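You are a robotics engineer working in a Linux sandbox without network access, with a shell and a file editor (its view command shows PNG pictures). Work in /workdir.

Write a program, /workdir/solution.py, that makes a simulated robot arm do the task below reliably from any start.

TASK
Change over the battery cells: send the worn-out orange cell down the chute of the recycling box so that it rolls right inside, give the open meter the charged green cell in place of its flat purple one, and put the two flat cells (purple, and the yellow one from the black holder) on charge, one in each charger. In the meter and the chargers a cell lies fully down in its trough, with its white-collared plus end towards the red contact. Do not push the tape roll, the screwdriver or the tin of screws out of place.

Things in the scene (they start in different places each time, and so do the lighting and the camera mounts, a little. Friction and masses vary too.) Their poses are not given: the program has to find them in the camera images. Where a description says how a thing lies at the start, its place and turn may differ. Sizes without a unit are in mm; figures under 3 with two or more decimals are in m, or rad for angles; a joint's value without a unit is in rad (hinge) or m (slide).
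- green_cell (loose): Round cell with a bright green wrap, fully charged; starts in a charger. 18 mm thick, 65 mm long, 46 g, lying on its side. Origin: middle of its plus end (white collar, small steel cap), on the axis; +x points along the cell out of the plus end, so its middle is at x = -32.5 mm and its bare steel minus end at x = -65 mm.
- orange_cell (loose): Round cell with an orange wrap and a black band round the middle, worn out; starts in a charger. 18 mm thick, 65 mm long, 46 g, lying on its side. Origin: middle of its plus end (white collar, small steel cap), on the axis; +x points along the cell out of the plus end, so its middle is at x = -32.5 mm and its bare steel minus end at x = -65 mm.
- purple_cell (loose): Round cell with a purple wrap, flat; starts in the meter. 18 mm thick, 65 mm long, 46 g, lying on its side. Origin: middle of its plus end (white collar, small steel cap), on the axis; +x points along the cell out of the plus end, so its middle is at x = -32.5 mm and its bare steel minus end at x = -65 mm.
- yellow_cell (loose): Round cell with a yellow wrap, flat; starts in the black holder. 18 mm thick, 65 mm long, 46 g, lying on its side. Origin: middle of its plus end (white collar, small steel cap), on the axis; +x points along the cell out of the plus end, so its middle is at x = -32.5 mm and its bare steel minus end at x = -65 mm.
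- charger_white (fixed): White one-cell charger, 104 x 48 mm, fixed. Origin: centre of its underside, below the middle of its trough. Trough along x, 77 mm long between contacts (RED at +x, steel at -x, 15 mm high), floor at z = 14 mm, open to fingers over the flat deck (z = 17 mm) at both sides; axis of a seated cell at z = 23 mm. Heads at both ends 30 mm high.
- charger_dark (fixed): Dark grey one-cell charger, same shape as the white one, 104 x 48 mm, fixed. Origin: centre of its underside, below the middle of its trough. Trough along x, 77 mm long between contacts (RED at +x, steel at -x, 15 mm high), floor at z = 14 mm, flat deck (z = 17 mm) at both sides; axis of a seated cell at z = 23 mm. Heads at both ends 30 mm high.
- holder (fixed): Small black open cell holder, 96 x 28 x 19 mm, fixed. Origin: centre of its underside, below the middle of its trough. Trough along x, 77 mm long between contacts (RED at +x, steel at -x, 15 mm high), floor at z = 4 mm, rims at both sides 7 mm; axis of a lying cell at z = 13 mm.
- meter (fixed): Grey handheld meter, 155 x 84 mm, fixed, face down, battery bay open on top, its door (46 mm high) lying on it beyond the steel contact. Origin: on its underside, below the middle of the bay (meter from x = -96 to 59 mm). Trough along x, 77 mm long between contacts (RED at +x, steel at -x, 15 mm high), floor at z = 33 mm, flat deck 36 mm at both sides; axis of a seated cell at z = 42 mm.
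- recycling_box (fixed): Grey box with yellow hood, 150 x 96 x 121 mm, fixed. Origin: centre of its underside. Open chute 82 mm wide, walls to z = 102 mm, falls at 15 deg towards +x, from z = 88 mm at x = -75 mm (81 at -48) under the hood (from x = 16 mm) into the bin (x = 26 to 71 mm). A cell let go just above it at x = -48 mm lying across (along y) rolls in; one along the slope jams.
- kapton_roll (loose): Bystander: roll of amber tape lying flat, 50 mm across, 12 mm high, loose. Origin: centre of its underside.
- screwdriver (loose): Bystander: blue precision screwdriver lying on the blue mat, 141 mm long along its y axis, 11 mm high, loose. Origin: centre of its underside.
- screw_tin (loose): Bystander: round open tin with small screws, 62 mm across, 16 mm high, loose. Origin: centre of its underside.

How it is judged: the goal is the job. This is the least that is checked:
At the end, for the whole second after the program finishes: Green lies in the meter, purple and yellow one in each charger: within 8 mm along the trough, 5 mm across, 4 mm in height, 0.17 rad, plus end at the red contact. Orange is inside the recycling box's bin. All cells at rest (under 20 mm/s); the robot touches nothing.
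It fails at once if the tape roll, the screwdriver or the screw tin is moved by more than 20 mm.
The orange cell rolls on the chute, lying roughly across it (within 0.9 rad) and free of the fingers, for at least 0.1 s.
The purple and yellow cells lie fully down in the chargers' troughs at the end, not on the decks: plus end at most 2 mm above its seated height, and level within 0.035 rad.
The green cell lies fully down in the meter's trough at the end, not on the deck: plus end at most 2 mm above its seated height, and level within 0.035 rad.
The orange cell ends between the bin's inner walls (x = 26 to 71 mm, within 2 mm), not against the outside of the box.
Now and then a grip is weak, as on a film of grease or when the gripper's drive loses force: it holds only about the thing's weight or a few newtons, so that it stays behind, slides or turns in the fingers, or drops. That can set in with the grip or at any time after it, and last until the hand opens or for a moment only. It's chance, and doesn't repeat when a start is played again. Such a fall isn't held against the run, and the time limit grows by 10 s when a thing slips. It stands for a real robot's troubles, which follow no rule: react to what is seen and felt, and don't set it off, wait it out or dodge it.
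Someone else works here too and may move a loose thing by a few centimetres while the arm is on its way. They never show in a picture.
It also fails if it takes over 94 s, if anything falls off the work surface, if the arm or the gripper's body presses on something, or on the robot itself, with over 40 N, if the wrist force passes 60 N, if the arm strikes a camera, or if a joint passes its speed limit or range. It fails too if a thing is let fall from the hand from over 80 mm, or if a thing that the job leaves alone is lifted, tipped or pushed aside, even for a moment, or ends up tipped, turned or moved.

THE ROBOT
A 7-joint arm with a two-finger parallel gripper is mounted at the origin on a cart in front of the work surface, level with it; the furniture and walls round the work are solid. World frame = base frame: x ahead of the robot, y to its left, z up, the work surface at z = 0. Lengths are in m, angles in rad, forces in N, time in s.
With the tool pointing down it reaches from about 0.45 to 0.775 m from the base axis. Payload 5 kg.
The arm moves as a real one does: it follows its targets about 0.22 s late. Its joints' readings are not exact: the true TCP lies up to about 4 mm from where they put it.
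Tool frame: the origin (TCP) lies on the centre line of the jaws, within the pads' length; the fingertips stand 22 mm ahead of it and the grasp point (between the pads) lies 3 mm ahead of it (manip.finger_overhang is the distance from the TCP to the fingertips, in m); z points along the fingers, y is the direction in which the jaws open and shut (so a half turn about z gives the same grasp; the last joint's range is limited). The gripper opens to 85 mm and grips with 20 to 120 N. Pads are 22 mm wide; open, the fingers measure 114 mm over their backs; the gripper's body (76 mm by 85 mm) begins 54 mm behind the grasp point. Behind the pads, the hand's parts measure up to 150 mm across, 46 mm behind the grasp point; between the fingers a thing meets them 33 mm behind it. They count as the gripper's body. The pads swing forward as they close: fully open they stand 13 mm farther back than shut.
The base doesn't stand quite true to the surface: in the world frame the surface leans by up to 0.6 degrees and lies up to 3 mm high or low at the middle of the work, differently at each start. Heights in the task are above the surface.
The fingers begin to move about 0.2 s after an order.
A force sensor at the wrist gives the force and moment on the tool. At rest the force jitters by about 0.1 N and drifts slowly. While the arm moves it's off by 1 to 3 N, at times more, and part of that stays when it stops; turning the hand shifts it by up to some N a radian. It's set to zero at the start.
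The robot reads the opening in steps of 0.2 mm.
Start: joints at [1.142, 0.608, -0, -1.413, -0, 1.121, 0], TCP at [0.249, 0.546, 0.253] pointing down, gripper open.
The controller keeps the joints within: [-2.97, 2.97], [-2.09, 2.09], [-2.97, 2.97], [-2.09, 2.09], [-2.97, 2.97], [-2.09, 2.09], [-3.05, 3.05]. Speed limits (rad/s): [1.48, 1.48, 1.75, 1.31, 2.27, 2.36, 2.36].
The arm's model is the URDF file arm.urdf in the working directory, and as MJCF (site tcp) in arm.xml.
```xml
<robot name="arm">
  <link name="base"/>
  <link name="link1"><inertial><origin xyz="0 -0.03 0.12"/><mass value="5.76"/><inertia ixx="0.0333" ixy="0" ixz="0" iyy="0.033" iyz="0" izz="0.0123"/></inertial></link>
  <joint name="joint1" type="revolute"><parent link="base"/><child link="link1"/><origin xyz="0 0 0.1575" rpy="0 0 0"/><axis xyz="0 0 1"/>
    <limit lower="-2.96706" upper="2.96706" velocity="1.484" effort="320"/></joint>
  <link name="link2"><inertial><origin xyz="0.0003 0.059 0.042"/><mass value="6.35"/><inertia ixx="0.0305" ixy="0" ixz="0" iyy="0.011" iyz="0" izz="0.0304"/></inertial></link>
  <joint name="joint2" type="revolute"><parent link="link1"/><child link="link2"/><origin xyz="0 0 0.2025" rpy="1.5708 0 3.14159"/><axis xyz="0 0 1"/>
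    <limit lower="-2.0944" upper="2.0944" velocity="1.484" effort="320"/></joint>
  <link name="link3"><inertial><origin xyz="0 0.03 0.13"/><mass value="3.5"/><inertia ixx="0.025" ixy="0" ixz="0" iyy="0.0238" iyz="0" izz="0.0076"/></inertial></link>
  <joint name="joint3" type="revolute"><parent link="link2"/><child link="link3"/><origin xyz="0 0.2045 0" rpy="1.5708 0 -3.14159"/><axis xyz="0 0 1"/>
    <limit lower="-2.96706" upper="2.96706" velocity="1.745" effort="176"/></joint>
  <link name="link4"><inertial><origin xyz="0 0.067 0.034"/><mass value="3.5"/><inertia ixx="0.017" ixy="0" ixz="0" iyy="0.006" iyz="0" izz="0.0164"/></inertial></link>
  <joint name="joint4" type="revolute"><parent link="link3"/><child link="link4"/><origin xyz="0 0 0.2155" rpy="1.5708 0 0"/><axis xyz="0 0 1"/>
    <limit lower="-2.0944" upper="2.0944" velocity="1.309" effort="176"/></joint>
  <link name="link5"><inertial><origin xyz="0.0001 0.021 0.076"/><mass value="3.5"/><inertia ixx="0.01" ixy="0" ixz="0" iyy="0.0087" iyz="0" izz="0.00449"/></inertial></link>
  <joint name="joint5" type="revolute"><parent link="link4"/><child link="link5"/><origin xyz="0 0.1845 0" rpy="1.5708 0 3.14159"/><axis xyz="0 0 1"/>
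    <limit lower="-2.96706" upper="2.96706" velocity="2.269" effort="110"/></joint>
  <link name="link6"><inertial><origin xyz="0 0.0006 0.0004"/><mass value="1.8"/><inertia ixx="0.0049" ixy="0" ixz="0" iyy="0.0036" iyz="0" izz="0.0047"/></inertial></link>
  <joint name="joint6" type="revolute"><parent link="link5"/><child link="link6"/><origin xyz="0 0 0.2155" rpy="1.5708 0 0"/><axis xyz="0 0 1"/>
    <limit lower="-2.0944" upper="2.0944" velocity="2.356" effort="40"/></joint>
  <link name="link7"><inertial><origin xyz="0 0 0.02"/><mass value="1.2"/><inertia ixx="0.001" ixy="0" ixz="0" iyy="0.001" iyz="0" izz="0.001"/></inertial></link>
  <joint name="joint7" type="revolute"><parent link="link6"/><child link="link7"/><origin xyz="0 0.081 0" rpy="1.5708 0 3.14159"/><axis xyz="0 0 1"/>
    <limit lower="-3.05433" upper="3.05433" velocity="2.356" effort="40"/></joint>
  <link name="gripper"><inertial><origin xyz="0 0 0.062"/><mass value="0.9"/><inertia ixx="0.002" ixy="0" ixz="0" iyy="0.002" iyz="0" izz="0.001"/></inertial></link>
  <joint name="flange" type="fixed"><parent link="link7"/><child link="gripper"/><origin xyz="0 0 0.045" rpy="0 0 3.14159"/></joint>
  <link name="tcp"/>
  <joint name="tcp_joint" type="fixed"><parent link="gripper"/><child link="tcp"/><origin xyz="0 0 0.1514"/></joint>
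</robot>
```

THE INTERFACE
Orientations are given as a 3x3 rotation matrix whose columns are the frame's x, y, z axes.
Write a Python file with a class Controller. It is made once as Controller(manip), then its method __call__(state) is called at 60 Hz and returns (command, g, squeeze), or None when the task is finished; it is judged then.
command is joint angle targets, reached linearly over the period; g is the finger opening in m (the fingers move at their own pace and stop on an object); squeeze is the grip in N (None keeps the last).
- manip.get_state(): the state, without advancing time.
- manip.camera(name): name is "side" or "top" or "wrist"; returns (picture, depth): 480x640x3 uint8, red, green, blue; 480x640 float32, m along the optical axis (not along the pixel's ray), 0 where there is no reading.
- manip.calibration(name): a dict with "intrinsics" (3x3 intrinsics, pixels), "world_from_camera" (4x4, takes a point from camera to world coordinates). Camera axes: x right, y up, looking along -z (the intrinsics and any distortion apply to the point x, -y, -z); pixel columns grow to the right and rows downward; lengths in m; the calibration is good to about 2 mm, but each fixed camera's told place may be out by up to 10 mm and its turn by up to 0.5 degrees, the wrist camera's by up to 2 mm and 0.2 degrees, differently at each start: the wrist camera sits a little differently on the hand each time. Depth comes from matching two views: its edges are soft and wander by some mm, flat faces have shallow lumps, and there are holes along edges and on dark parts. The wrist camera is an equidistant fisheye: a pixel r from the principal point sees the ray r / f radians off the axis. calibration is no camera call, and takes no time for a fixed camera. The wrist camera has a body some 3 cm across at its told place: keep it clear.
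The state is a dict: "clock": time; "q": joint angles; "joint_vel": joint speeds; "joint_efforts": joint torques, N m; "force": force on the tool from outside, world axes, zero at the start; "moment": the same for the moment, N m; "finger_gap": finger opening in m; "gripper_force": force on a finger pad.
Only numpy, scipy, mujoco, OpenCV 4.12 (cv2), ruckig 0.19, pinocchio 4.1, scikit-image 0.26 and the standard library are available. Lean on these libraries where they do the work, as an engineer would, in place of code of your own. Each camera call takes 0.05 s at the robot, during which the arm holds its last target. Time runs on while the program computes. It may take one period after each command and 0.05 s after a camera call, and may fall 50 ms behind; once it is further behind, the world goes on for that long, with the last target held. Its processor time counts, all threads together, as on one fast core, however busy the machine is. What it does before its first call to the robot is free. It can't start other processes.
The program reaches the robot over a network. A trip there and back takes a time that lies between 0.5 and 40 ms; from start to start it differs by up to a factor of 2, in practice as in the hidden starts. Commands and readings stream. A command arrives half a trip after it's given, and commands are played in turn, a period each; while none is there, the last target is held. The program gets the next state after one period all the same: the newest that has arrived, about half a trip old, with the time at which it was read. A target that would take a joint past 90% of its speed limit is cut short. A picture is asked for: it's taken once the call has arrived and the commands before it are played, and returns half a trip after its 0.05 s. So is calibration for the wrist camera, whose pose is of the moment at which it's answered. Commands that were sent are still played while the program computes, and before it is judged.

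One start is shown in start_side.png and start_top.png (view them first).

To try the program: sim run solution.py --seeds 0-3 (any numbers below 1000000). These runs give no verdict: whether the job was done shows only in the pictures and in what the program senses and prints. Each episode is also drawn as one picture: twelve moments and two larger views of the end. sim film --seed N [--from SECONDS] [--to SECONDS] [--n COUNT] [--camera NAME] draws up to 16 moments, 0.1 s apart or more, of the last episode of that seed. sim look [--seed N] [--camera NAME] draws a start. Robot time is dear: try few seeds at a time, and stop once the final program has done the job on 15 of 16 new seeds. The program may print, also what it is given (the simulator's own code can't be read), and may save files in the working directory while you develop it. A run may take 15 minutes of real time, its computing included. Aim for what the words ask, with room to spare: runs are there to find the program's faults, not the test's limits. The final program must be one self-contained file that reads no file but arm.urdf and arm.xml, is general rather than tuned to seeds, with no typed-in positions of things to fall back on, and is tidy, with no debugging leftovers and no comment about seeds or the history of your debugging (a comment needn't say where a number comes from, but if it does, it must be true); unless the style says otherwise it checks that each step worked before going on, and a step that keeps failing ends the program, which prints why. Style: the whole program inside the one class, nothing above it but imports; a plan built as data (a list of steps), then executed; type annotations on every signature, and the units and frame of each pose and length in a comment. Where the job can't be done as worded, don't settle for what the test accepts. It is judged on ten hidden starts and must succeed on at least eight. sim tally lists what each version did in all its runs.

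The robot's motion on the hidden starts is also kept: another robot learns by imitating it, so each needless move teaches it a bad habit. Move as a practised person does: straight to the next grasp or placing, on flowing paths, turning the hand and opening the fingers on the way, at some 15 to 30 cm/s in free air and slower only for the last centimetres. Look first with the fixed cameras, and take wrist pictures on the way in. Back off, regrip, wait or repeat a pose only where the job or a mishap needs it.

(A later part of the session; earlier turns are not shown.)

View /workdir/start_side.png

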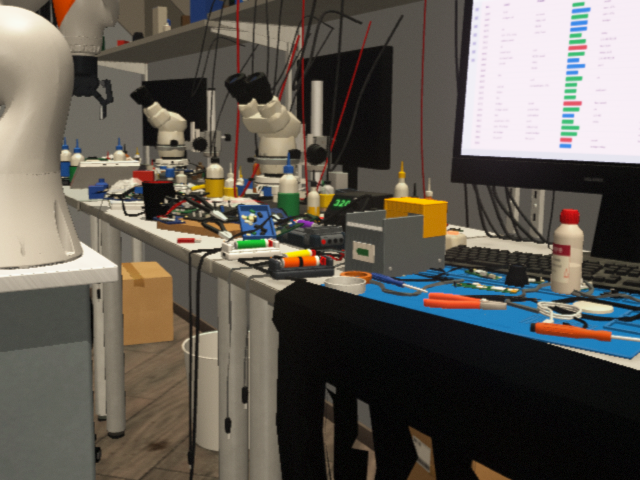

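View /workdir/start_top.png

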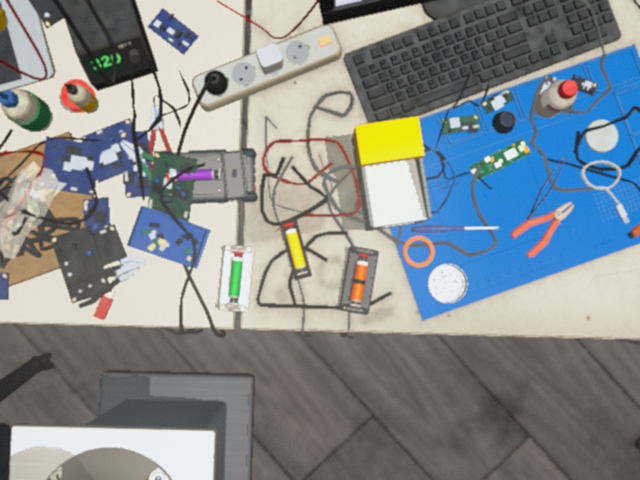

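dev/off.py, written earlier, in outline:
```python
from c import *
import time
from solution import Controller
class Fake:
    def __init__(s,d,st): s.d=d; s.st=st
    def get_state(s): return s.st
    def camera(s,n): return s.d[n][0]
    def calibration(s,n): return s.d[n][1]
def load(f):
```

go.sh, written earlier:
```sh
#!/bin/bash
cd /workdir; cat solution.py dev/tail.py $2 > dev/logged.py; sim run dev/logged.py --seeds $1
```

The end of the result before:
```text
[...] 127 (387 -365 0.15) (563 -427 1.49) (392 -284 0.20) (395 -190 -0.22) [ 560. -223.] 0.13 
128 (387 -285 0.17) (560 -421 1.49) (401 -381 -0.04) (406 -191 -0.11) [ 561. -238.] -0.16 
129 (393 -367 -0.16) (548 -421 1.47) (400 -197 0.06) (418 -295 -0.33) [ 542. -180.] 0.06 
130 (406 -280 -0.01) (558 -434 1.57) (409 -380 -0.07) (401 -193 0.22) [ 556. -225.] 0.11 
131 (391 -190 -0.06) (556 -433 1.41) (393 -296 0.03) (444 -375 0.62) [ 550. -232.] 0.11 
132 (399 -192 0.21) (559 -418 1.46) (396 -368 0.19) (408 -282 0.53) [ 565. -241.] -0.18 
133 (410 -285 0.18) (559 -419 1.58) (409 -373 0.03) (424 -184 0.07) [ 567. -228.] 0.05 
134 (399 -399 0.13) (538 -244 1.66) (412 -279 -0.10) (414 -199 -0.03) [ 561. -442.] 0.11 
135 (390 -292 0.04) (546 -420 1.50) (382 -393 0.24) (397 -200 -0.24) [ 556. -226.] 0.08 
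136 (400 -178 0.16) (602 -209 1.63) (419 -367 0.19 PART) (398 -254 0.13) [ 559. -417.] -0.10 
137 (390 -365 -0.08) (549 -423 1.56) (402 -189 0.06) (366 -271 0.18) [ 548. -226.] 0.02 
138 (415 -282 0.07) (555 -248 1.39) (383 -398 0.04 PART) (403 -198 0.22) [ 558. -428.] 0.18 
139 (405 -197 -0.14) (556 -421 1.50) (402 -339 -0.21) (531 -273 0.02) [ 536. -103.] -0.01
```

```bash
cd /workdir; cat > dev/v16.py <<'E'
from off import *
ims=[]
for s in (105,115,125,136,138,122):
    c,d=load(f'data/start{s}.pkl')
    try: c._survey()
    except Exception as e: pass
    v=c._top_view()
    for px,p in c._blobs(v,c._mask(v,'green'),(.0,.06),c.box[:3,3],.5): print(s,len(p),np.median(p,0),np.array(c._spread(p[:,:2])[1:]),np.median(v.hsv[px],0))
    ims.append(cv2.resize(d['top'][0][0][110:330,130:450,::-1],None,fx=2,fy=2,interpolation=cv2.INTER_CUBIC))
cv2.imwrite('pics/a.png',np.vstack([np.hstack(ims[:3]),np.hstack(ims[3:])]))
E
python dev/v16.py
```

View /workdir/pics/a.png

```text
105 131 [ 0.5913 -0.5721  0.0027] [0.085  0.0276] [ 72. 155. 127.]
115 189 [ 0.581  -0.5995  0.0077] [0.0823 0.0281] [ 72. 155. 125.]
115 161 [ 0.375  -0.1943  0.0275] [0.0349 0.0116] [ 67. 159. 222.]
125 255 [ 0.3994 -0.1928  0.0297] [0.0519 0.012 ] [ 65. 161. 216.]
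136 224 [ 0.418  -0.3673  0.027 ] [0.0518 0.0112] [ 65.  146.5 221. ]
136 125 [ 0.595  -0.5766  0.0033] [0.0771 0.0269] [ 71. 153. 128.]
138 226 [ 0.3812 -0.3981  0.0329] [0.0519 0.0113] [ 65. 145. 214.]
122 256 [ 0.397  -0.1992  0.0271] [0.052 0.013] [ 66.  156.  208.5]
122 36 [ 0.5895 -0.6227  0.0052] [0.0575 0.0293] [ 76. 142. 117.]
```

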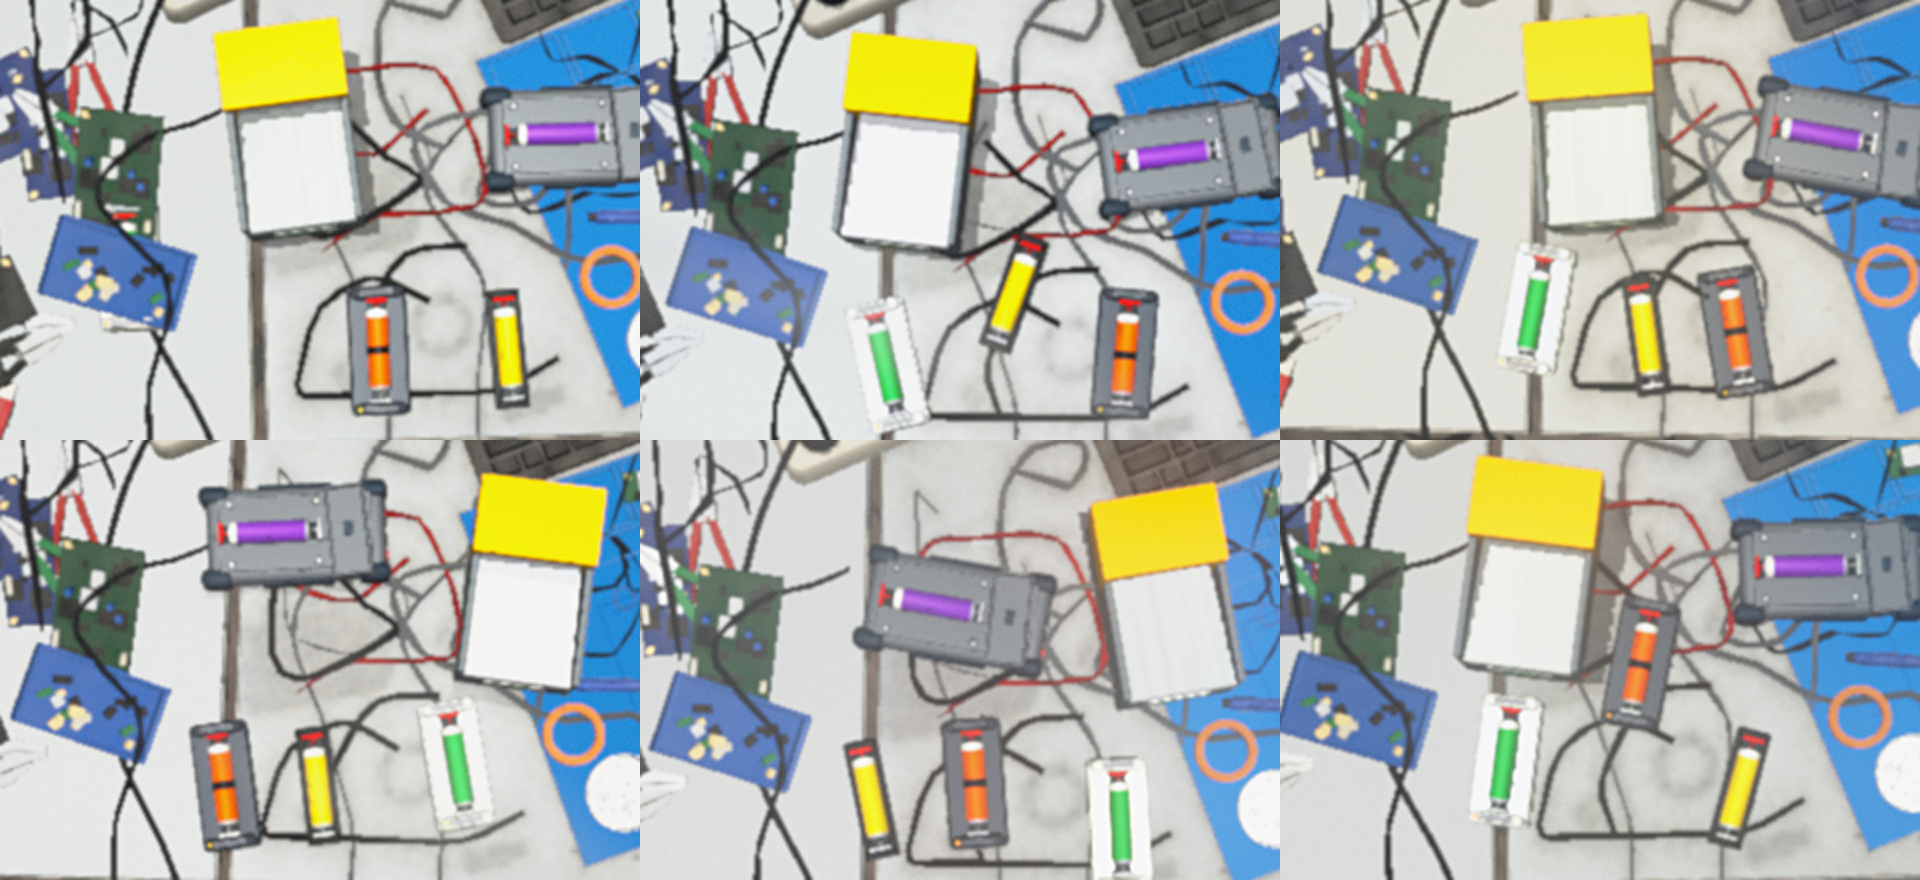

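```bash
cd /workdir && cat solution.py | sed -n 1,560p
```

```bash
cd /workdir && cat solution.py | sed -n 560,1120p; cat dev/v15.py dev/off.py dev/ed.py dev/go.sh
```

```text
from __future__ import annotations

from collections.abc import Generator
from contextlib import suppress
from typing import Any, NamedTuple

import cv2
import mujoco
import numpy as np
from ruckig import InputParameter, Result, Ruckig, RuckigError, Synchronization, Trajectory
from scipy.optimize import least_squares
from scipy.spatial.transform import Rotation


class Controller:
    """Changes over four battery cells between two chargers, a meter and a recycling box.

    The top camera gives the layout; the wrist camera refines each grasp and placing on the way
    in and checks the result on the way out. Motions are generators that yield once a period.

    Lengths are in m, angles in rad, times in s and forces in N. Points and directions are in
    the world frame unless a comment says otherwise. The tool frame has its origin at the tips
    of the shut fingers, z along the fingers and x towards the wrist camera. A hand pose is
    (radius, azimuth, twist, roll, height): radius, azimuth and height are that origin's
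    cylindrical world coordinates, twist is the azimuth less the heading of tool x, and roll
    leans the hand about tool x, away from pointing straight down.
    """

    class Step(NamedTuple):
        cell: str
        source: str
        target: str

    class Pose(NamedTuple):
        """A cell, or the place for one."""
        centre: np.ndarray      # m, middle of the cell; world frame, or tool frame when held
        axis: np.ndarray        # unit vector towards the plus end, same frame
        whole: bool = True      # seen over its whole length
        ended: bool = True      # an end was seen, which fixes the place along the axis

    class Grip(NamedTuple):
        along: float = 0.0      # m from the cell's middle towards its plus end
        aside: float = 0.0      # m, level and to the left of that direction
        endwise: bool = False   # fingers on the cell's two ends, not on its sides
        tight: bool = False     # open no wider than necessary
        wary: bool = False      # something may be under the fingers

    class View(NamedTuple):
        hsv: np.ndarray
        depth: np.ndarray       # m along the optical axis, 0 where unknown
        rays: np.ndarray        # per pixel, camera frame, scaled to a depth of 1
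        camera: np.ndarray      # 4x4 world from camera, m
        tool: np.ndarray        # 4x4 world from tool at the moment of the picture, m

    class Mishap(Exception):
        """A step went wrong and may be tried again."""

    class Failure(Exception):
        """The job cannot go on."""

    # Each trough is emptied before it is a target. Chargers are named after their first cell.
    PLAN = [
        Step("orange", "orange's charger", "chute"),
        Step("purple", "meter", "orange's charger"),
        Step("green", "green's charger", "meter"),
        Step("yellow", "holder", "green's charger"),
    ]
    ATTEMPTS = 6

    # OpenCV HSV bounds; the hue of red runs on past 180.
    COLOURS = {
        "orange": ((7, 150, 90), (17, 255, 255)),
        "yellow": ((20, 140, 100), (35, 255, 255)),
        "green": ((58, 135, 80), (76, 255, 255)),
        "purple": ((128, 100, 70), (148, 255, 255)),
        "red": ((173, 130, 80), (185, 255, 255)),
        "hood": ((16, 130, 120), (35, 255, 255)),
    }

    # Cells and troughs, m. Places along the axis count from the middle towards the plus end.
    RADIUS = 0.009
    MASK_RADIUS = 0.008             # as it looks by colour, which fades at the edge
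    HALF_LENGTH = 0.0325
    WRAP = (-0.030, 0.0265)         # the coloured part; the white collar follows it
    CONTACT_ALONG = 0.0408          # middle of the red contact's top face
    CONTACT_ABOVE = 0.006           # that face, over the axis of a seated cell
    SEAT_HEIGHT = {"orange's charger": 0.023, "green's charger": 0.023,
                   "meter": 0.042, "holder": 0.013}     # axis over the work surface

    # Recycling box, m, in its own frame.
    HOOD_CENTRE_X, HOOD_TOP, HOOD_SIZE = 0.0455, 0.121, (0.059, 0.096)
    WALL_Y, WALL_TOP = 0.0445, 0.102
    RELEASE_X, RELEASE_FLOOR, SLOPE = -0.048, 0.081, np.radians(15.0)
    HOOD_X, BOX_HALF = 0.016, (0.075, 0.048)

    # Hand.
    SQUEEZE = 25.0                  # N
    OPENINGS = {False: (0.036, 0.024), True: (0.076, 0.071)}    # m, by `endwise`: easy, tight
    CHUTE_OPENING = 0.050           # m, so that the cell can roll off under the finger
    SWING_BACK = 0.005              # m, how far the tips stand back when a cell's length apart
    BITE = 0.0035                   # m, fingertips below a cell's axis
    DECK = 0.006                    # m, the decks below a seated cell's axis
    PAD = 0.0065                    # m, thickness of a fingertip
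    PAD_CORNER = (0.0104, -0.0182)  # m, tool x and z of an open pad's corner in the depth picture
    # Half width of the finger linkage, m: (height over the tips, when shut, gain per m of opening).
    LINKAGE = [(0.0, 0.007, 0.5), (0.012, 0.013, 0.5), (0.036, 0.013, 0.5), (0.045, 0.031, 0.45),
               (0.065, 0.046, 0.33), (0.085, 0.059, 0.13), (0.105, 0.063, 0.08)]
    # Undersides of a held cell, the gripper's body and the camera, m: tool x range, half width,
    # height over the tips.
    UNDERSIDES = [(-0.033, 0.033, 0.009, -0.006), (-0.038, 0.038, 0.043, 0.072),
                  (0.055, 0.088, 0.024, 0.125)]
    ROLLS = sorted(np.linspace(-0.3, 0.3, 31).round(2), key=abs)    # rad, least first

    # Motion.
    PERIOD = 1.0 / 60.0             # s
    SPEED, CLIMB = 0.27, 0.18       # m/s: across, up and down
    CREEP, FEEL = 0.045, 0.015      # m/s: the last centimetres, and where the hand may touch
    TWIST_SPEED = 1.55              # rad/s
    ROLL_SPEED = 0.3                # rad/s
    TWIST_RANGE = 3.0               # rad
    REACH = (0.34, 0.78)            # m, radii at which the hand can work
    UPRIGHT_RADIUS = 0.422          # m; nearer to the base the hand has to lean
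    HOVER = 0.025                   # m over a grasp or placing, where the last picture is taken
    LOOKOUT = 0.22                  # m, height from which a lost cell is looked for
    MARGIN = 0.018                  # m kept over everything on the way
    BUMP = 8.0                      # N of unexpected upward force that ends a descent
    PICTURE_AGE = 0.053             # s from a picture to the first state that follows it
    MAP_STEP, MAP_CORNER, MAP_SIZE = 0.004, -1.0, 500   # height map: m, m (world x and y), cells

    def __init__(self, manip: Any) -> None:
        self.manip = manip
        self.model = mujoco.MjModel.from_xml_path("arm.xml")
        self.data = mujoco.MjData(self.model)
        links = np.linalg.norm(self.model.body_pos[1:], axis=1)
        # m: shoulder height, then the lengths of upper arm, forearm and wrist to fingertips
        self.shoulder, self.upper_arm, self.forearm, self.hand = links.reshape(4, 2).sum(axis=1)
        self.hand += self.model.site_pos[0, 2] + manip.finger_overhang
        self.outlines = {opening: self._outline(opening)
                         for openings in self.OPENINGS.values() for opening in openings}

        self.state = manip.get_state()
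        tool = self._tool(self.state["q"])
        self.motion = np.zeros((3, 5))      # commanded hand pose, its speed and acceleration
        self.motion[0] = self._hand_pose(tool[:3, 3], tool[:3, 0])
        self.opening = float(self.state["finger_gap"])      # m, commanded

        self.cells: dict[str, Controller.Pose] = {}     # where each cell was last seen
        self.seats: dict[str, Controller.Pose] = {}     # where a cell lies in each trough
        self.measured: set[str] = set()                 # troughs seen by the wrist camera
        self.emptied: set[str] = set()                  # troughs whose first cell was gripped
        self.grip = self.Grip()
        self.bumped: list[Controller.Grip] = []         # grips of this step that met something
        self.held: Controller.Pose | None = None        # the cell in the hand, tool frame
        self.grasp_tool: np.ndarray | None = None       # world from tool (m) of a grasp in a trough
        self.top_seats: dict[str, Controller.Pose] = {}     # the troughs as the top camera saw them
        self.box = np.eye(4)                            # world from recycling box, m
        self.top_shift: np.ndarray | None = None        # m, correction to the top camera's place
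        self.program = self._run()

    def __call__(self, state: dict[str, Any]) -> tuple[np.ndarray, float, float] | None:
        self.state = state
        try:
            next(self.program)
        except StopIteration:
            return None
        return self._joints(self.motion[0]), self.opening, self.SQUEEZE

    # ------------------------------------------------------------------ the job

    def _run(self) -> Generator[None, None, None]:
        """Looks, works through the plan, then checks that no cell was disturbed meanwhile."""
        try:
            self._survey()
            for step in self.PLAN:
                yield from self._execute(step, lost=False)
            yield from self._move_up(self.HOVER)
            yield from self._settle(0.004)
            for step in self._undone():
                print(f"The {step.cell} cell has left its place.")
                yield from self._execute(step, lost=True)
                yield from self._move_up(self.HOVER)
            print("All four cells are in place.")
        except self.Failure as failure:
            print(f"Stopped: {failure}.")
            self.held = None
            yield from self._move_up(0.0)

    def _execute(self, step: Step, lost: bool) -> Generator[None, None, None]:
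        """Carries one cell to its target, starting over after a mishap."""
        self.bumped = []
        for _ in range(self.ATTEMPTS):
            try:
                if self.held is None:
                    if lost and not (yield from self._search(step)):
                        return
                    yield from self._pick(step)
                yield from self._place(step)
                return
            except self.Mishap as mishap:
                print(f"At {self.state['clock']:.1f} s, {step.cell} cell: {mishap}.")
                lost = True
        raise self.Failure(f"the {step.cell} cell was not placed in {self.ATTEMPTS} attempts")

    def _pick(self, step: Step) -> Generator[None, None, None]:
        """Comes down on the cell, aiming anew by the pictures on the way in, and grips it."""
        self.grip = self.Grip()
        if self.top_shift is None or not self.cells[step.cell].whole:
            aim, self.opening = self._grasp_pose(step)
            yield from self._travel(self._above(aim), early=0.45)
            self._sight_ahead(self._wrist_view(), step)
        for _ in range(4):
            aim, self.opening = self._grasp_pose(step)
            yield from self._travel(self._above(aim))
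            view = self._wrist_view()
            if not self._sight(view, step):
                raise self.Mishap("it is not where it was")
            cell = self.cells[step.cell]
            if cell.whole and self.grip == self.Grip() and not self._in_place(cell, step.source):
                self.grip = self._free_grip(view, cell)
            grasp, self.opening = self._grasp_pose(step)
            if self._distance(aim, grasp) < 0.012:
                break
        else:
            raise self.Mishap("it keeps moving")
        yield from self._descend(grasp, self.FEEL if self.grip.wary else self.CREEP)
        yield from self._close()
        self.emptied.add(step.source)
        cell, tool = self.cells[step.cell], self._tool(self.state["q"])
        self.held = self._transform(np.linalg.inv(tool), cell)
        self.grasp_tool = tool if self._in_place(cell, step.source) else None

    def _close(self) -> Generator[None, None, None]:
        """Shuts the fingers and returns once they press on something as thick as the cell."""
        opening, self.opening = self.opening, 0.0
        for _ in range(round(0.8 / self.PERIOD)):
            yield
            if self._empty():
                break
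            if self.state["gripper_force"] > 0.6 * self.SQUEEZE and self._slack() < 0.003:
                return
        yield from self._let_go(opening)
        raise self.Mishap("the fingers got no firm hold")

    def _slack(self) -> float:
        """By how much (m) the finger gap is wider than the cell; slightly negative in a firm grip."""
        return self.state["finger_gap"] - 2.0 * (self.HALF_LENGTH if self.grip.endwise else self.RADIUS)

    def _empty(self) -> bool:
        return self._slack() < -0.0035

    def _place(self, step: Step) -> Generator[None, None, None]:
        """Carries the held cell to its target, lets it go, and checks it on the way up."""
        if not self.held.whole:
            yield from self._travel(self._above(self._release_pose(step.target)[0]), early=0.7)
            self._sight_held(self._wrist_view(), step)
        for _ in range(3):
            aim, _ = self._release_pose(step.target)
            yield from self._travel(self._above(aim))
            view = self._wrist_view()
            self._sight_held(view, step)
            if step.target == "chute":
                self._sight_chute(view)
            else:
                self._sight_contact(view, step.target)
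            release, opening = self._release_pose(step.target)
            if self._distance(aim, release) < 0.012:
                break
        else:
            raise self.Mishap("it keeps shifting in the fingers")
        yield from self._descend(release, self.CREEP)
        yield from self._let_go(opening)
        rolls = step.target == "chute"
        yield from self._move_up(0.045 if rolls else 0.030, self.CLIMB * 0.6)
        place = self._seat(step.target)
        cell = self._find_close(self._wrist_view(), step.cell, place, 0.09)
        self.cells[step.cell] = cell or place
        if cell is None and (rolls or not place.whole):
            return      # out of sight under the hood, or under whatever covers the trough
        if cell is None or not self._in_place(cell, step.target):
            raise self.Mishap(f"it did not come to lie in the {step.target}")

    def _let_go(self, opening: float) -> Generator[None, None, None]:
        """Opens the fingers (m) and returns as they come clear of the cell."""
        self.held = None
        self.opening = opening
        for _ in range(round(1.0 / self.PERIOD)):
            yield
            if self._slack() > 0.0:
                return

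    def _search(self, step: Step) -> Generator[None, None, bool]:
        """Finds a lost cell at rest. Returns whether it still has to be carried to its target."""
        radius, azimuth, twist = self.motion[0, :3]
        over_box = self._over_box(self._position(self.motion[0]), 0.03)
        yield from self._move_up(0.02)
        for swing in (None, 0.0, 0.35, -0.35):
            if swing is not None:
< truncated lines 298-306 >
...is nowhere to be seen")

    def _watch(self, name: str) -> Generator[None, None, Pose | None]:
        """The cell's pose once it has stopped rolling, or None if no camera shows it."""
        last = None
        for _ in range(12):
            cell = self._find_close(self._wrist_view(), name, self.cells[name], 0.6)
            if cell is None or not cell.whole:
                rough = self._find_from_top(self._top_view(), name, (0.0, 0.115))
                if rough is not None and rough.whole:
                    cell = rough._replace(whole=False)
            if cell is None:
                return None
            if last is not None and np.linalg.norm(cell.centre - last.centre) < 0.003:
                break
            last = self.cells[name] = cell
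            for _ in range(round(0.15 / self.PERIOD)):
                yield
        return cell

    def _undone(self) -> list[Step]:
        """The steps whose cell the top camera shows away from its trough."""
        view = self._top_view()
        undone = []
        for step in self.PLAN:
            if step.target == "chute":
                continue
            cell = self._find_from_top(view, step.cell, (0.005, 0.06))
            if (cell is not None and cell.whole
                    and np.linalg.norm((cell.centre - self.seats[step.target].centre)[:2]) > 0.015):
                self.cells[step.cell] = cell
                undone.append(step)
        return undone

    def _in_place(self, cell: Pose, target: str) -> bool:
        """Whether a cell lies fully down in a trough, or has passed under the box's hood."""
        if target == "chute":
            return self._over_box(cell.centre, 0.0) and self._in_box_frame(cell.centre)[0] > self.HOOD_X
        seat = self.seats[target]
        along, across, up = np.abs((cell.centre - seat.centre) @ self._level_frame(seat.axis))
        if not (cell.whole and seat.whole):
            return along < 0.03 and across < 0.010 and up < 0.0022
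        return (along < 0.0075 and across < 0.004 and up < 0.002
                and cell.axis @ seat.axis > np.cos(0.13) and abs(cell.axis[2]) < 0.04)

    def _in_box_frame(self, points: np.ndarray) -> np.ndarray:
        return (points - self.box[:3, 3]) @ self.box[:3, :3]

    def _over_box(self, points: np.ndarray, margin: float) -> np.ndarray:
        """Whether points (m) are within a margin (m) of the box, seen from above."""
        return (np.abs(self._in_box_frame(points)[..., :2]) - margin < self.BOX_HALF).all(axis=-1)

    # ------------------------------------------------------------------ where the hand goes

    def _seat(self, target: str) -> Pose:
        """Where a cell should lie in a trough, or on the chute before it rolls."""
        if target != "chute":
            return self.seats[target]
        height = self.RELEASE_FLOOR + self.RADIUS / np.cos(self.SLOPE)
        across = self.box[:3, 1]
        # Either way round will do: take the one that leaves the hand turned for the meter.
        return self.Pose((self.box @ (self.RELEASE_X, 0.0, height, 1.0))[:3],
                         np.copysign(1.0, across @ self.seats["meter"].axis) * across)

    def _grasp_pose(self, step: Step) -> tuple[np.ndarray, float]:
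        """Hand pose and opening (m) for the chosen grip.

        Of the two ways round it takes the one that needs least turning up to the placing.
        """
        cell, seat, grip = self.cells[step.cell], self._seat(step.target), self.grip
        frame, seat_frame = self._level_frame(cell.axis), self._level_frame(seat.axis)
        centre = cell.centre + grip.along * cell.axis + grip.aside * frame[:, 1]
        if not self.REACH[0] < np.hypot(*centre[:2]) < self.REACH[1]:
            raise self.Failure(f"the {step.cell} cell lies out of reach")
        options = []
        for way in (1.0, -1.0):
            heading = way * frame[:, int(grip.endwise)]
            placing = (1.0 if step.target == "chute" else way) * seat_frame[:, int(grip.endwise)]
            twist, later = self._hand_pose(centre, heading)[2], self._hand_pose(seat.centre, placing)[2]
            cost = abs(twist - self.motion[0, 2]) + abs(later - twist)
            cost += 100.0 * (abs(twist) > self.TWIST_RANGE) + 10.0 * (abs(later) > self.TWIST_RANGE)
            options.append((cost, way, heading))
        heading = min(options)[2]
        roll, opening = self._lean_from_box(centre, heading, grip.tight)
        room = self.DECK if self._in_place(cell, step.source) else self.RADIUS
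        bite = np.clip(room - self._dip(roll, opening), 0.002, self.BITE) + grip.endwise * self.SWING_BACK
        fingers = self._tool(self._joints(self._hand_pose(centre, heading, roll)))[:3, 2]
        return self._hand_pose(centre + bite * fingers, heading, roll), opening

    def _free_grip(self, view: View, cell: Pose) -> Grip:
        """The grip on a stray cell that leaves the fingers most room."""
        x, y, z = ((self._cloud(view, 2) - cell.centre) @ self._level_frame(cell.axis)).T
        z = z - x * cell.axis[2] + self.BITE       # m over where the fingertips will be
        beside = (np.abs(y) > self.RADIUS + 0.0035) | (np.abs(x) > self.HALF_LENGTH + 0.0045)
        near = beside & (np.hypot(x, y) < 0.06) & (z < 0.03)
        x, y, z = x[near], y[near], z[near]
        grips = [self.Grip(along=along, tight=tight) for tight in (False, True)
                 for along in (0.0, 0.008, -0.008, 0.016, -0.016, 0.022, -0.022)]
        grips += [self.Grip(aside=aside, endwise=True) for aside in (0.0, 0.005, -0.005)]
        options = []
        for grip in grips:
            width, gap = (y - grip.aside, x) if grip.endwise else (x - grip.along, y)
            reach = self._half_width(z, self.OPENINGS[grip.endwise][grip.tight])
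            under = (np.abs(width) < 0.0125) & (np.abs(gap) < reach + 0.002)
            intrusion = np.sort(np.append(z[under], np.full(15, -0.001)))[-15]      # bar outliers
            cost = (intrusion + 0.03 * abs(grip.along + grip.aside)
                    + 0.0002 * grip.tight + 0.0015 * grip.endwise
                    + 0.01 * sum(grip.endwise == other.endwise for other in self.bumped))
            options.append((cost, grip._replace(wary=bool(intrusion > -0.001 or grip != self.Grip()))))
        return min(options)[1]

    def _release_pose(self, target: str) -> tuple[np.ndarray, float]:
        """Hand pose that puts the held cell's lowest point just over its place, and opening (m)."""
        seat, held, endwise = self._seat(target), self.held, self.grip.endwise
        # With the hand pointing down, tool y is to the right of tool x.
        way = 1.0 if target == "chute" else np.copysign(1.0, held.axis[int(endwise)])
        heading = way * self._level_frame(seat.axis)[:, int(endwise)]
        roll, opening = self._lean_from_box(seat.centre - held.centre[0] * heading, heading, False)
        turn = self._tool(self._joints(self._hand_pose(seat.centre, heading, roll)))[:3, :3]
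        tilt = abs((turn @ held.axis)[2])
        sag = self.HALF_LENGTH * tilt + self.RADIUS * (np.sqrt(1.0 - tilt ** 2) - 1.0)
        drop = 0.004 if target == "chute" else 0.001
        tips = seat.centre + (0.0, 0.0, sag + drop) - turn @ held.centre
        if endwise:     # the fingers have to stay over the contacts and heads, or the chute's walls
            top = self.box[2, 3] + self.WALL_TOP if target == "chute" else seat.centre[2] + 0.007
            lowest = top + self._dip(roll, opening) + 0.001 - self.SWING_BACK
        else:
            lowest = seat.centre[2] + max(drop - self.BITE, self._dip(roll, opening) - self.DECK)
        tips[2] = max(tips[2], lowest)
        if target == "chute":
            opening = max(opening, self.CHUTE_OPENING)
        return self._hand_pose(tips, heading, roll), opening

    def _lean_from_box(self, centre: np.ndarray, heading: np.ndarray, tight: bool) -> tuple[float, float]:
        """Least roll (rad), and the opening (m), that keep the wide upper hand off the box.

        A round cell is gripped just as well by a hand that is rolled about its axis.
        """
        openings = self.OPENINGS[self.grip.endwise]
        if self._over_box(centre, 0.0):
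            return 0.0, openings[tight]
        for opening, rolls in ((openings[tight], [0.0]), (openings[1], self.ROLLS)):
            path = np.array([self._hand_pose(centre, heading, roll)[:4] for roll in rolls])
            points = self._hand_points(path, opening) + (0.0, 0.0, centre[2] - self.BITE)
            x, _, z = np.moveaxis(self._in_box_frame(points), -1, 0)
            top = np.where(x > self.HOOD_X - 0.004, self.HOOD_TOP, self.WALL_TOP)
            clear = ~(self._over_box(points, 0.004) & (z < top + 0.002)).any(axis=1)
            if clear.any():
                return rolls[np.argmax(clear)], opening
        raise self.Failure("the cell or its trough is too close to the box for the hand")

    def _dip(self, roll: float, opening: float) -> float:
        """Height (m) that the tool's origin needs over a surface for the lower finger to clear it."""
        return (opening / 2.0 + self.PAD) * abs(np.sin(roll)) + 0.0007

    def _above(self, pose: np.ndarray) -> np.ndarray:
        return pose + (0.0, 0.0, 0.0, 0.0, self.HOVER)

    @staticmethod
    def _hand_pose(tips: np.ndarray, heading: np.ndarray, roll: float = 0.0) -> np.ndarray:
        """Hand pose with the fingertips at a point (m) and tool x along a direction."""
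        azimuth = np.arctan2(tips[1], tips[0])
        twist = (azimuth - np.arctan2(heading[1], heading[0]) + np.pi) % (2.0 * np.pi) - np.pi
        return np.array([np.hypot(tips[0], tips[1]), azimuth, twist, roll, tips[2]])

    @staticmethod
    def _position(pose: np.ndarray) -> np.ndarray:
        return np.array([pose[0] * np.cos(pose[1]), pose[0] * np.sin(pose[1]), pose[4]])

    @staticmethod
    def _distance(a: np.ndarray, b: np.ndarray) -> np.ndarray:
        """Level distance (m) between hand poses; turns count by what cell and knuckles sweep."""
        d = a - b
        return np.sqrt(d[..., 0] ** 2 + (b[0] * d[..., 1]) ** 2
                       + (0.035 * (d[..., 1] - d[..., 2])) ** 2 + (0.08 * d[..., 3]) ** 2)

    @staticmethod
    def _level_frame(heading: np.ndarray) -> np.ndarray:
        """3x3 frame with z up and x over the given direction."""
        c, s = heading[:2] / np.linalg.norm(heading[:2])
        return np.array([[c, -s, 0.0], [s, c, 0.0], [0.0, 0.0, 1.0]])

    @staticmethod
    def _transform(frame: np.ndarray, pose: Pose) -> Pose:
        return pose._replace(centre=frame[:3, :3] @ pose.centre + frame[:3, 3],
                             axis=frame[:3, :3] @ pose.axis)

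    # ------------------------------------------------------------------ kinematics and motion

    def _tool(self, joints: np.ndarray) -> np.ndarray:
        """4x4 world from tool, m."""
        self.data.qpos[:] = joints
        mujoco.mj_kinematics(self.model, self.data)
        tool = np.eye(4)
        tool[:3, :3] = self.data.site_xmat[0].reshape(3, 3)
        tool[:3, 3] = self.data.site_xpos[0] + self.manip.finger_overhang * tool[:3, 2]
        return tool

    def _joints(self, pose: np.ndarray) -> np.ndarray:
        """Joint angles for a hand pose, with the elbow straight up."""
        radius, azimuth, twist, roll, height = pose
        # `turn` and `wrist` (m) are in the world frame turned by the azimuth.
        turn = Rotation.from_euler("ZX", (-twist, np.pi + roll))
        cramped = self.UPRIGHT_RADIUS - radius + self.hand * turn.as_matrix()[0, 2]
        turn = Rotation.from_euler("Y", np.arcsin(max(cramped, 0.0) / self.hand)) * turn
        wrist = (radius, 0.0, height - self.shoulder) - self.hand * turn.as_matrix()[:, 2]
        a, b = self.upper_arm, self.forearm
        swing = np.arctan2(wrist[1], wrist[0])
        elbow = np.arccos(min((wrist @ wrist - a ** 2 - b ** 2) / (2.0 * a * b), 0.995))
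        shoulder = (np.arctan2(np.hypot(*wrist[:2]), wrist[2])
                    - np.arctan2(b * np.sin(elbow), a + b * np.cos(elbow)))
        forearm = Rotation.from_euler("ZY", (swing, shoulder + elbow))
        q5, q6, q7 = (forearm.inv() * turn * Rotation.from_euler("Z", np.pi)).as_euler("ZYZ")
        q7 = np.clip(np.unwrap([twist, q7])[1], -self.TWIST_RANGE, self.TWIST_RANGE)
        return np.array([azimuth + swing, shoulder, 0.0, -elbow, q5, q6, q7])

    def _half_width(self, height: np.ndarray, opening: float) -> np.ndarray:
        """Of the fingers and their linkage (m), at a height (m) over the tips and an opening (m)."""
        levels, shut, gain = np.transpose(self.LINKAGE)
        return np.interp(height, levels, shut + gain * opening)

    def _outline(self, opening: float) -> np.ndarray:
        """Points (m, tool frame) on the hand as seen from below, at an opening (m)."""
        slabs = [(-0.014, 0.014, self._half_width(height, opening), height)
                 for height in np.linspace(0.0, self.LINKAGE[-1][0], 22)]
        return np.array([(x, y, -height) for x0, x1, half, height in slabs + self.UNDERSIDES
                         for x in np.linspace(x0, x1, 2 + int((x1 - x0) / 0.016))
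                         for y in np.linspace(-half, half, 2 + int(half / 0.008))])

    def _hand_points(self, path: np.ndarray, opening: float) -> np.ndarray:
        """The outline in the world (m; z from the fingertips) along (radius, azimuth, twist, roll)."""
        radius, azimuth, twist, roll = path.T
        turns = Rotation.from_euler("ZX", np.column_stack([azimuth - twist, np.pi + roll])).as_matrix()
        tips = np.column_stack([radius * np.cos(azimuth), radius * np.sin(azimuth), 0.0 * radius])
        return tips[:, None] + self.outlines[opening] @ turns.transpose(0, 2, 1)

    def _profile(self, start: np.ndarray, goal: np.ndarray, speed: np.ndarray,
                 acceleration: np.ndarray, end_speed: float = 0.0) -> Trajectory:
        """Jerk-limited motion from rows of position, speed and acceleration to a goal."""
        count = len(goal)
        request, trajectory = InputParameter(count), Trajectory(count)
        request.current_position, request.current_velocity, request.current_acceleration = (
            np.asarray(start).tolist())
        request.target_position = goal.tolist()
        request.target_velocity = [end_speed] * count
        request.max_velocity = speed.tolist()
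        request.max_acceleration = acceleration.tolist()
        request.synchronization = Synchronization.Phase
        # Ruckig can fail by rounding where two kinds of profile meet; another jerk avoids that.
        for jerk in (8.3, 7.7, 7.1, 6.3):       # 1/s, as a multiple of the acceleration
            request.max_jerk = (jerk * acceleration).tolist()
            with suppress(RuckigError):
                if Ruckig(count).calculate(request, trajectory) == Result.Working:
                    return trajectory
        raise self.Failure("no smooth motion could be planned")
```

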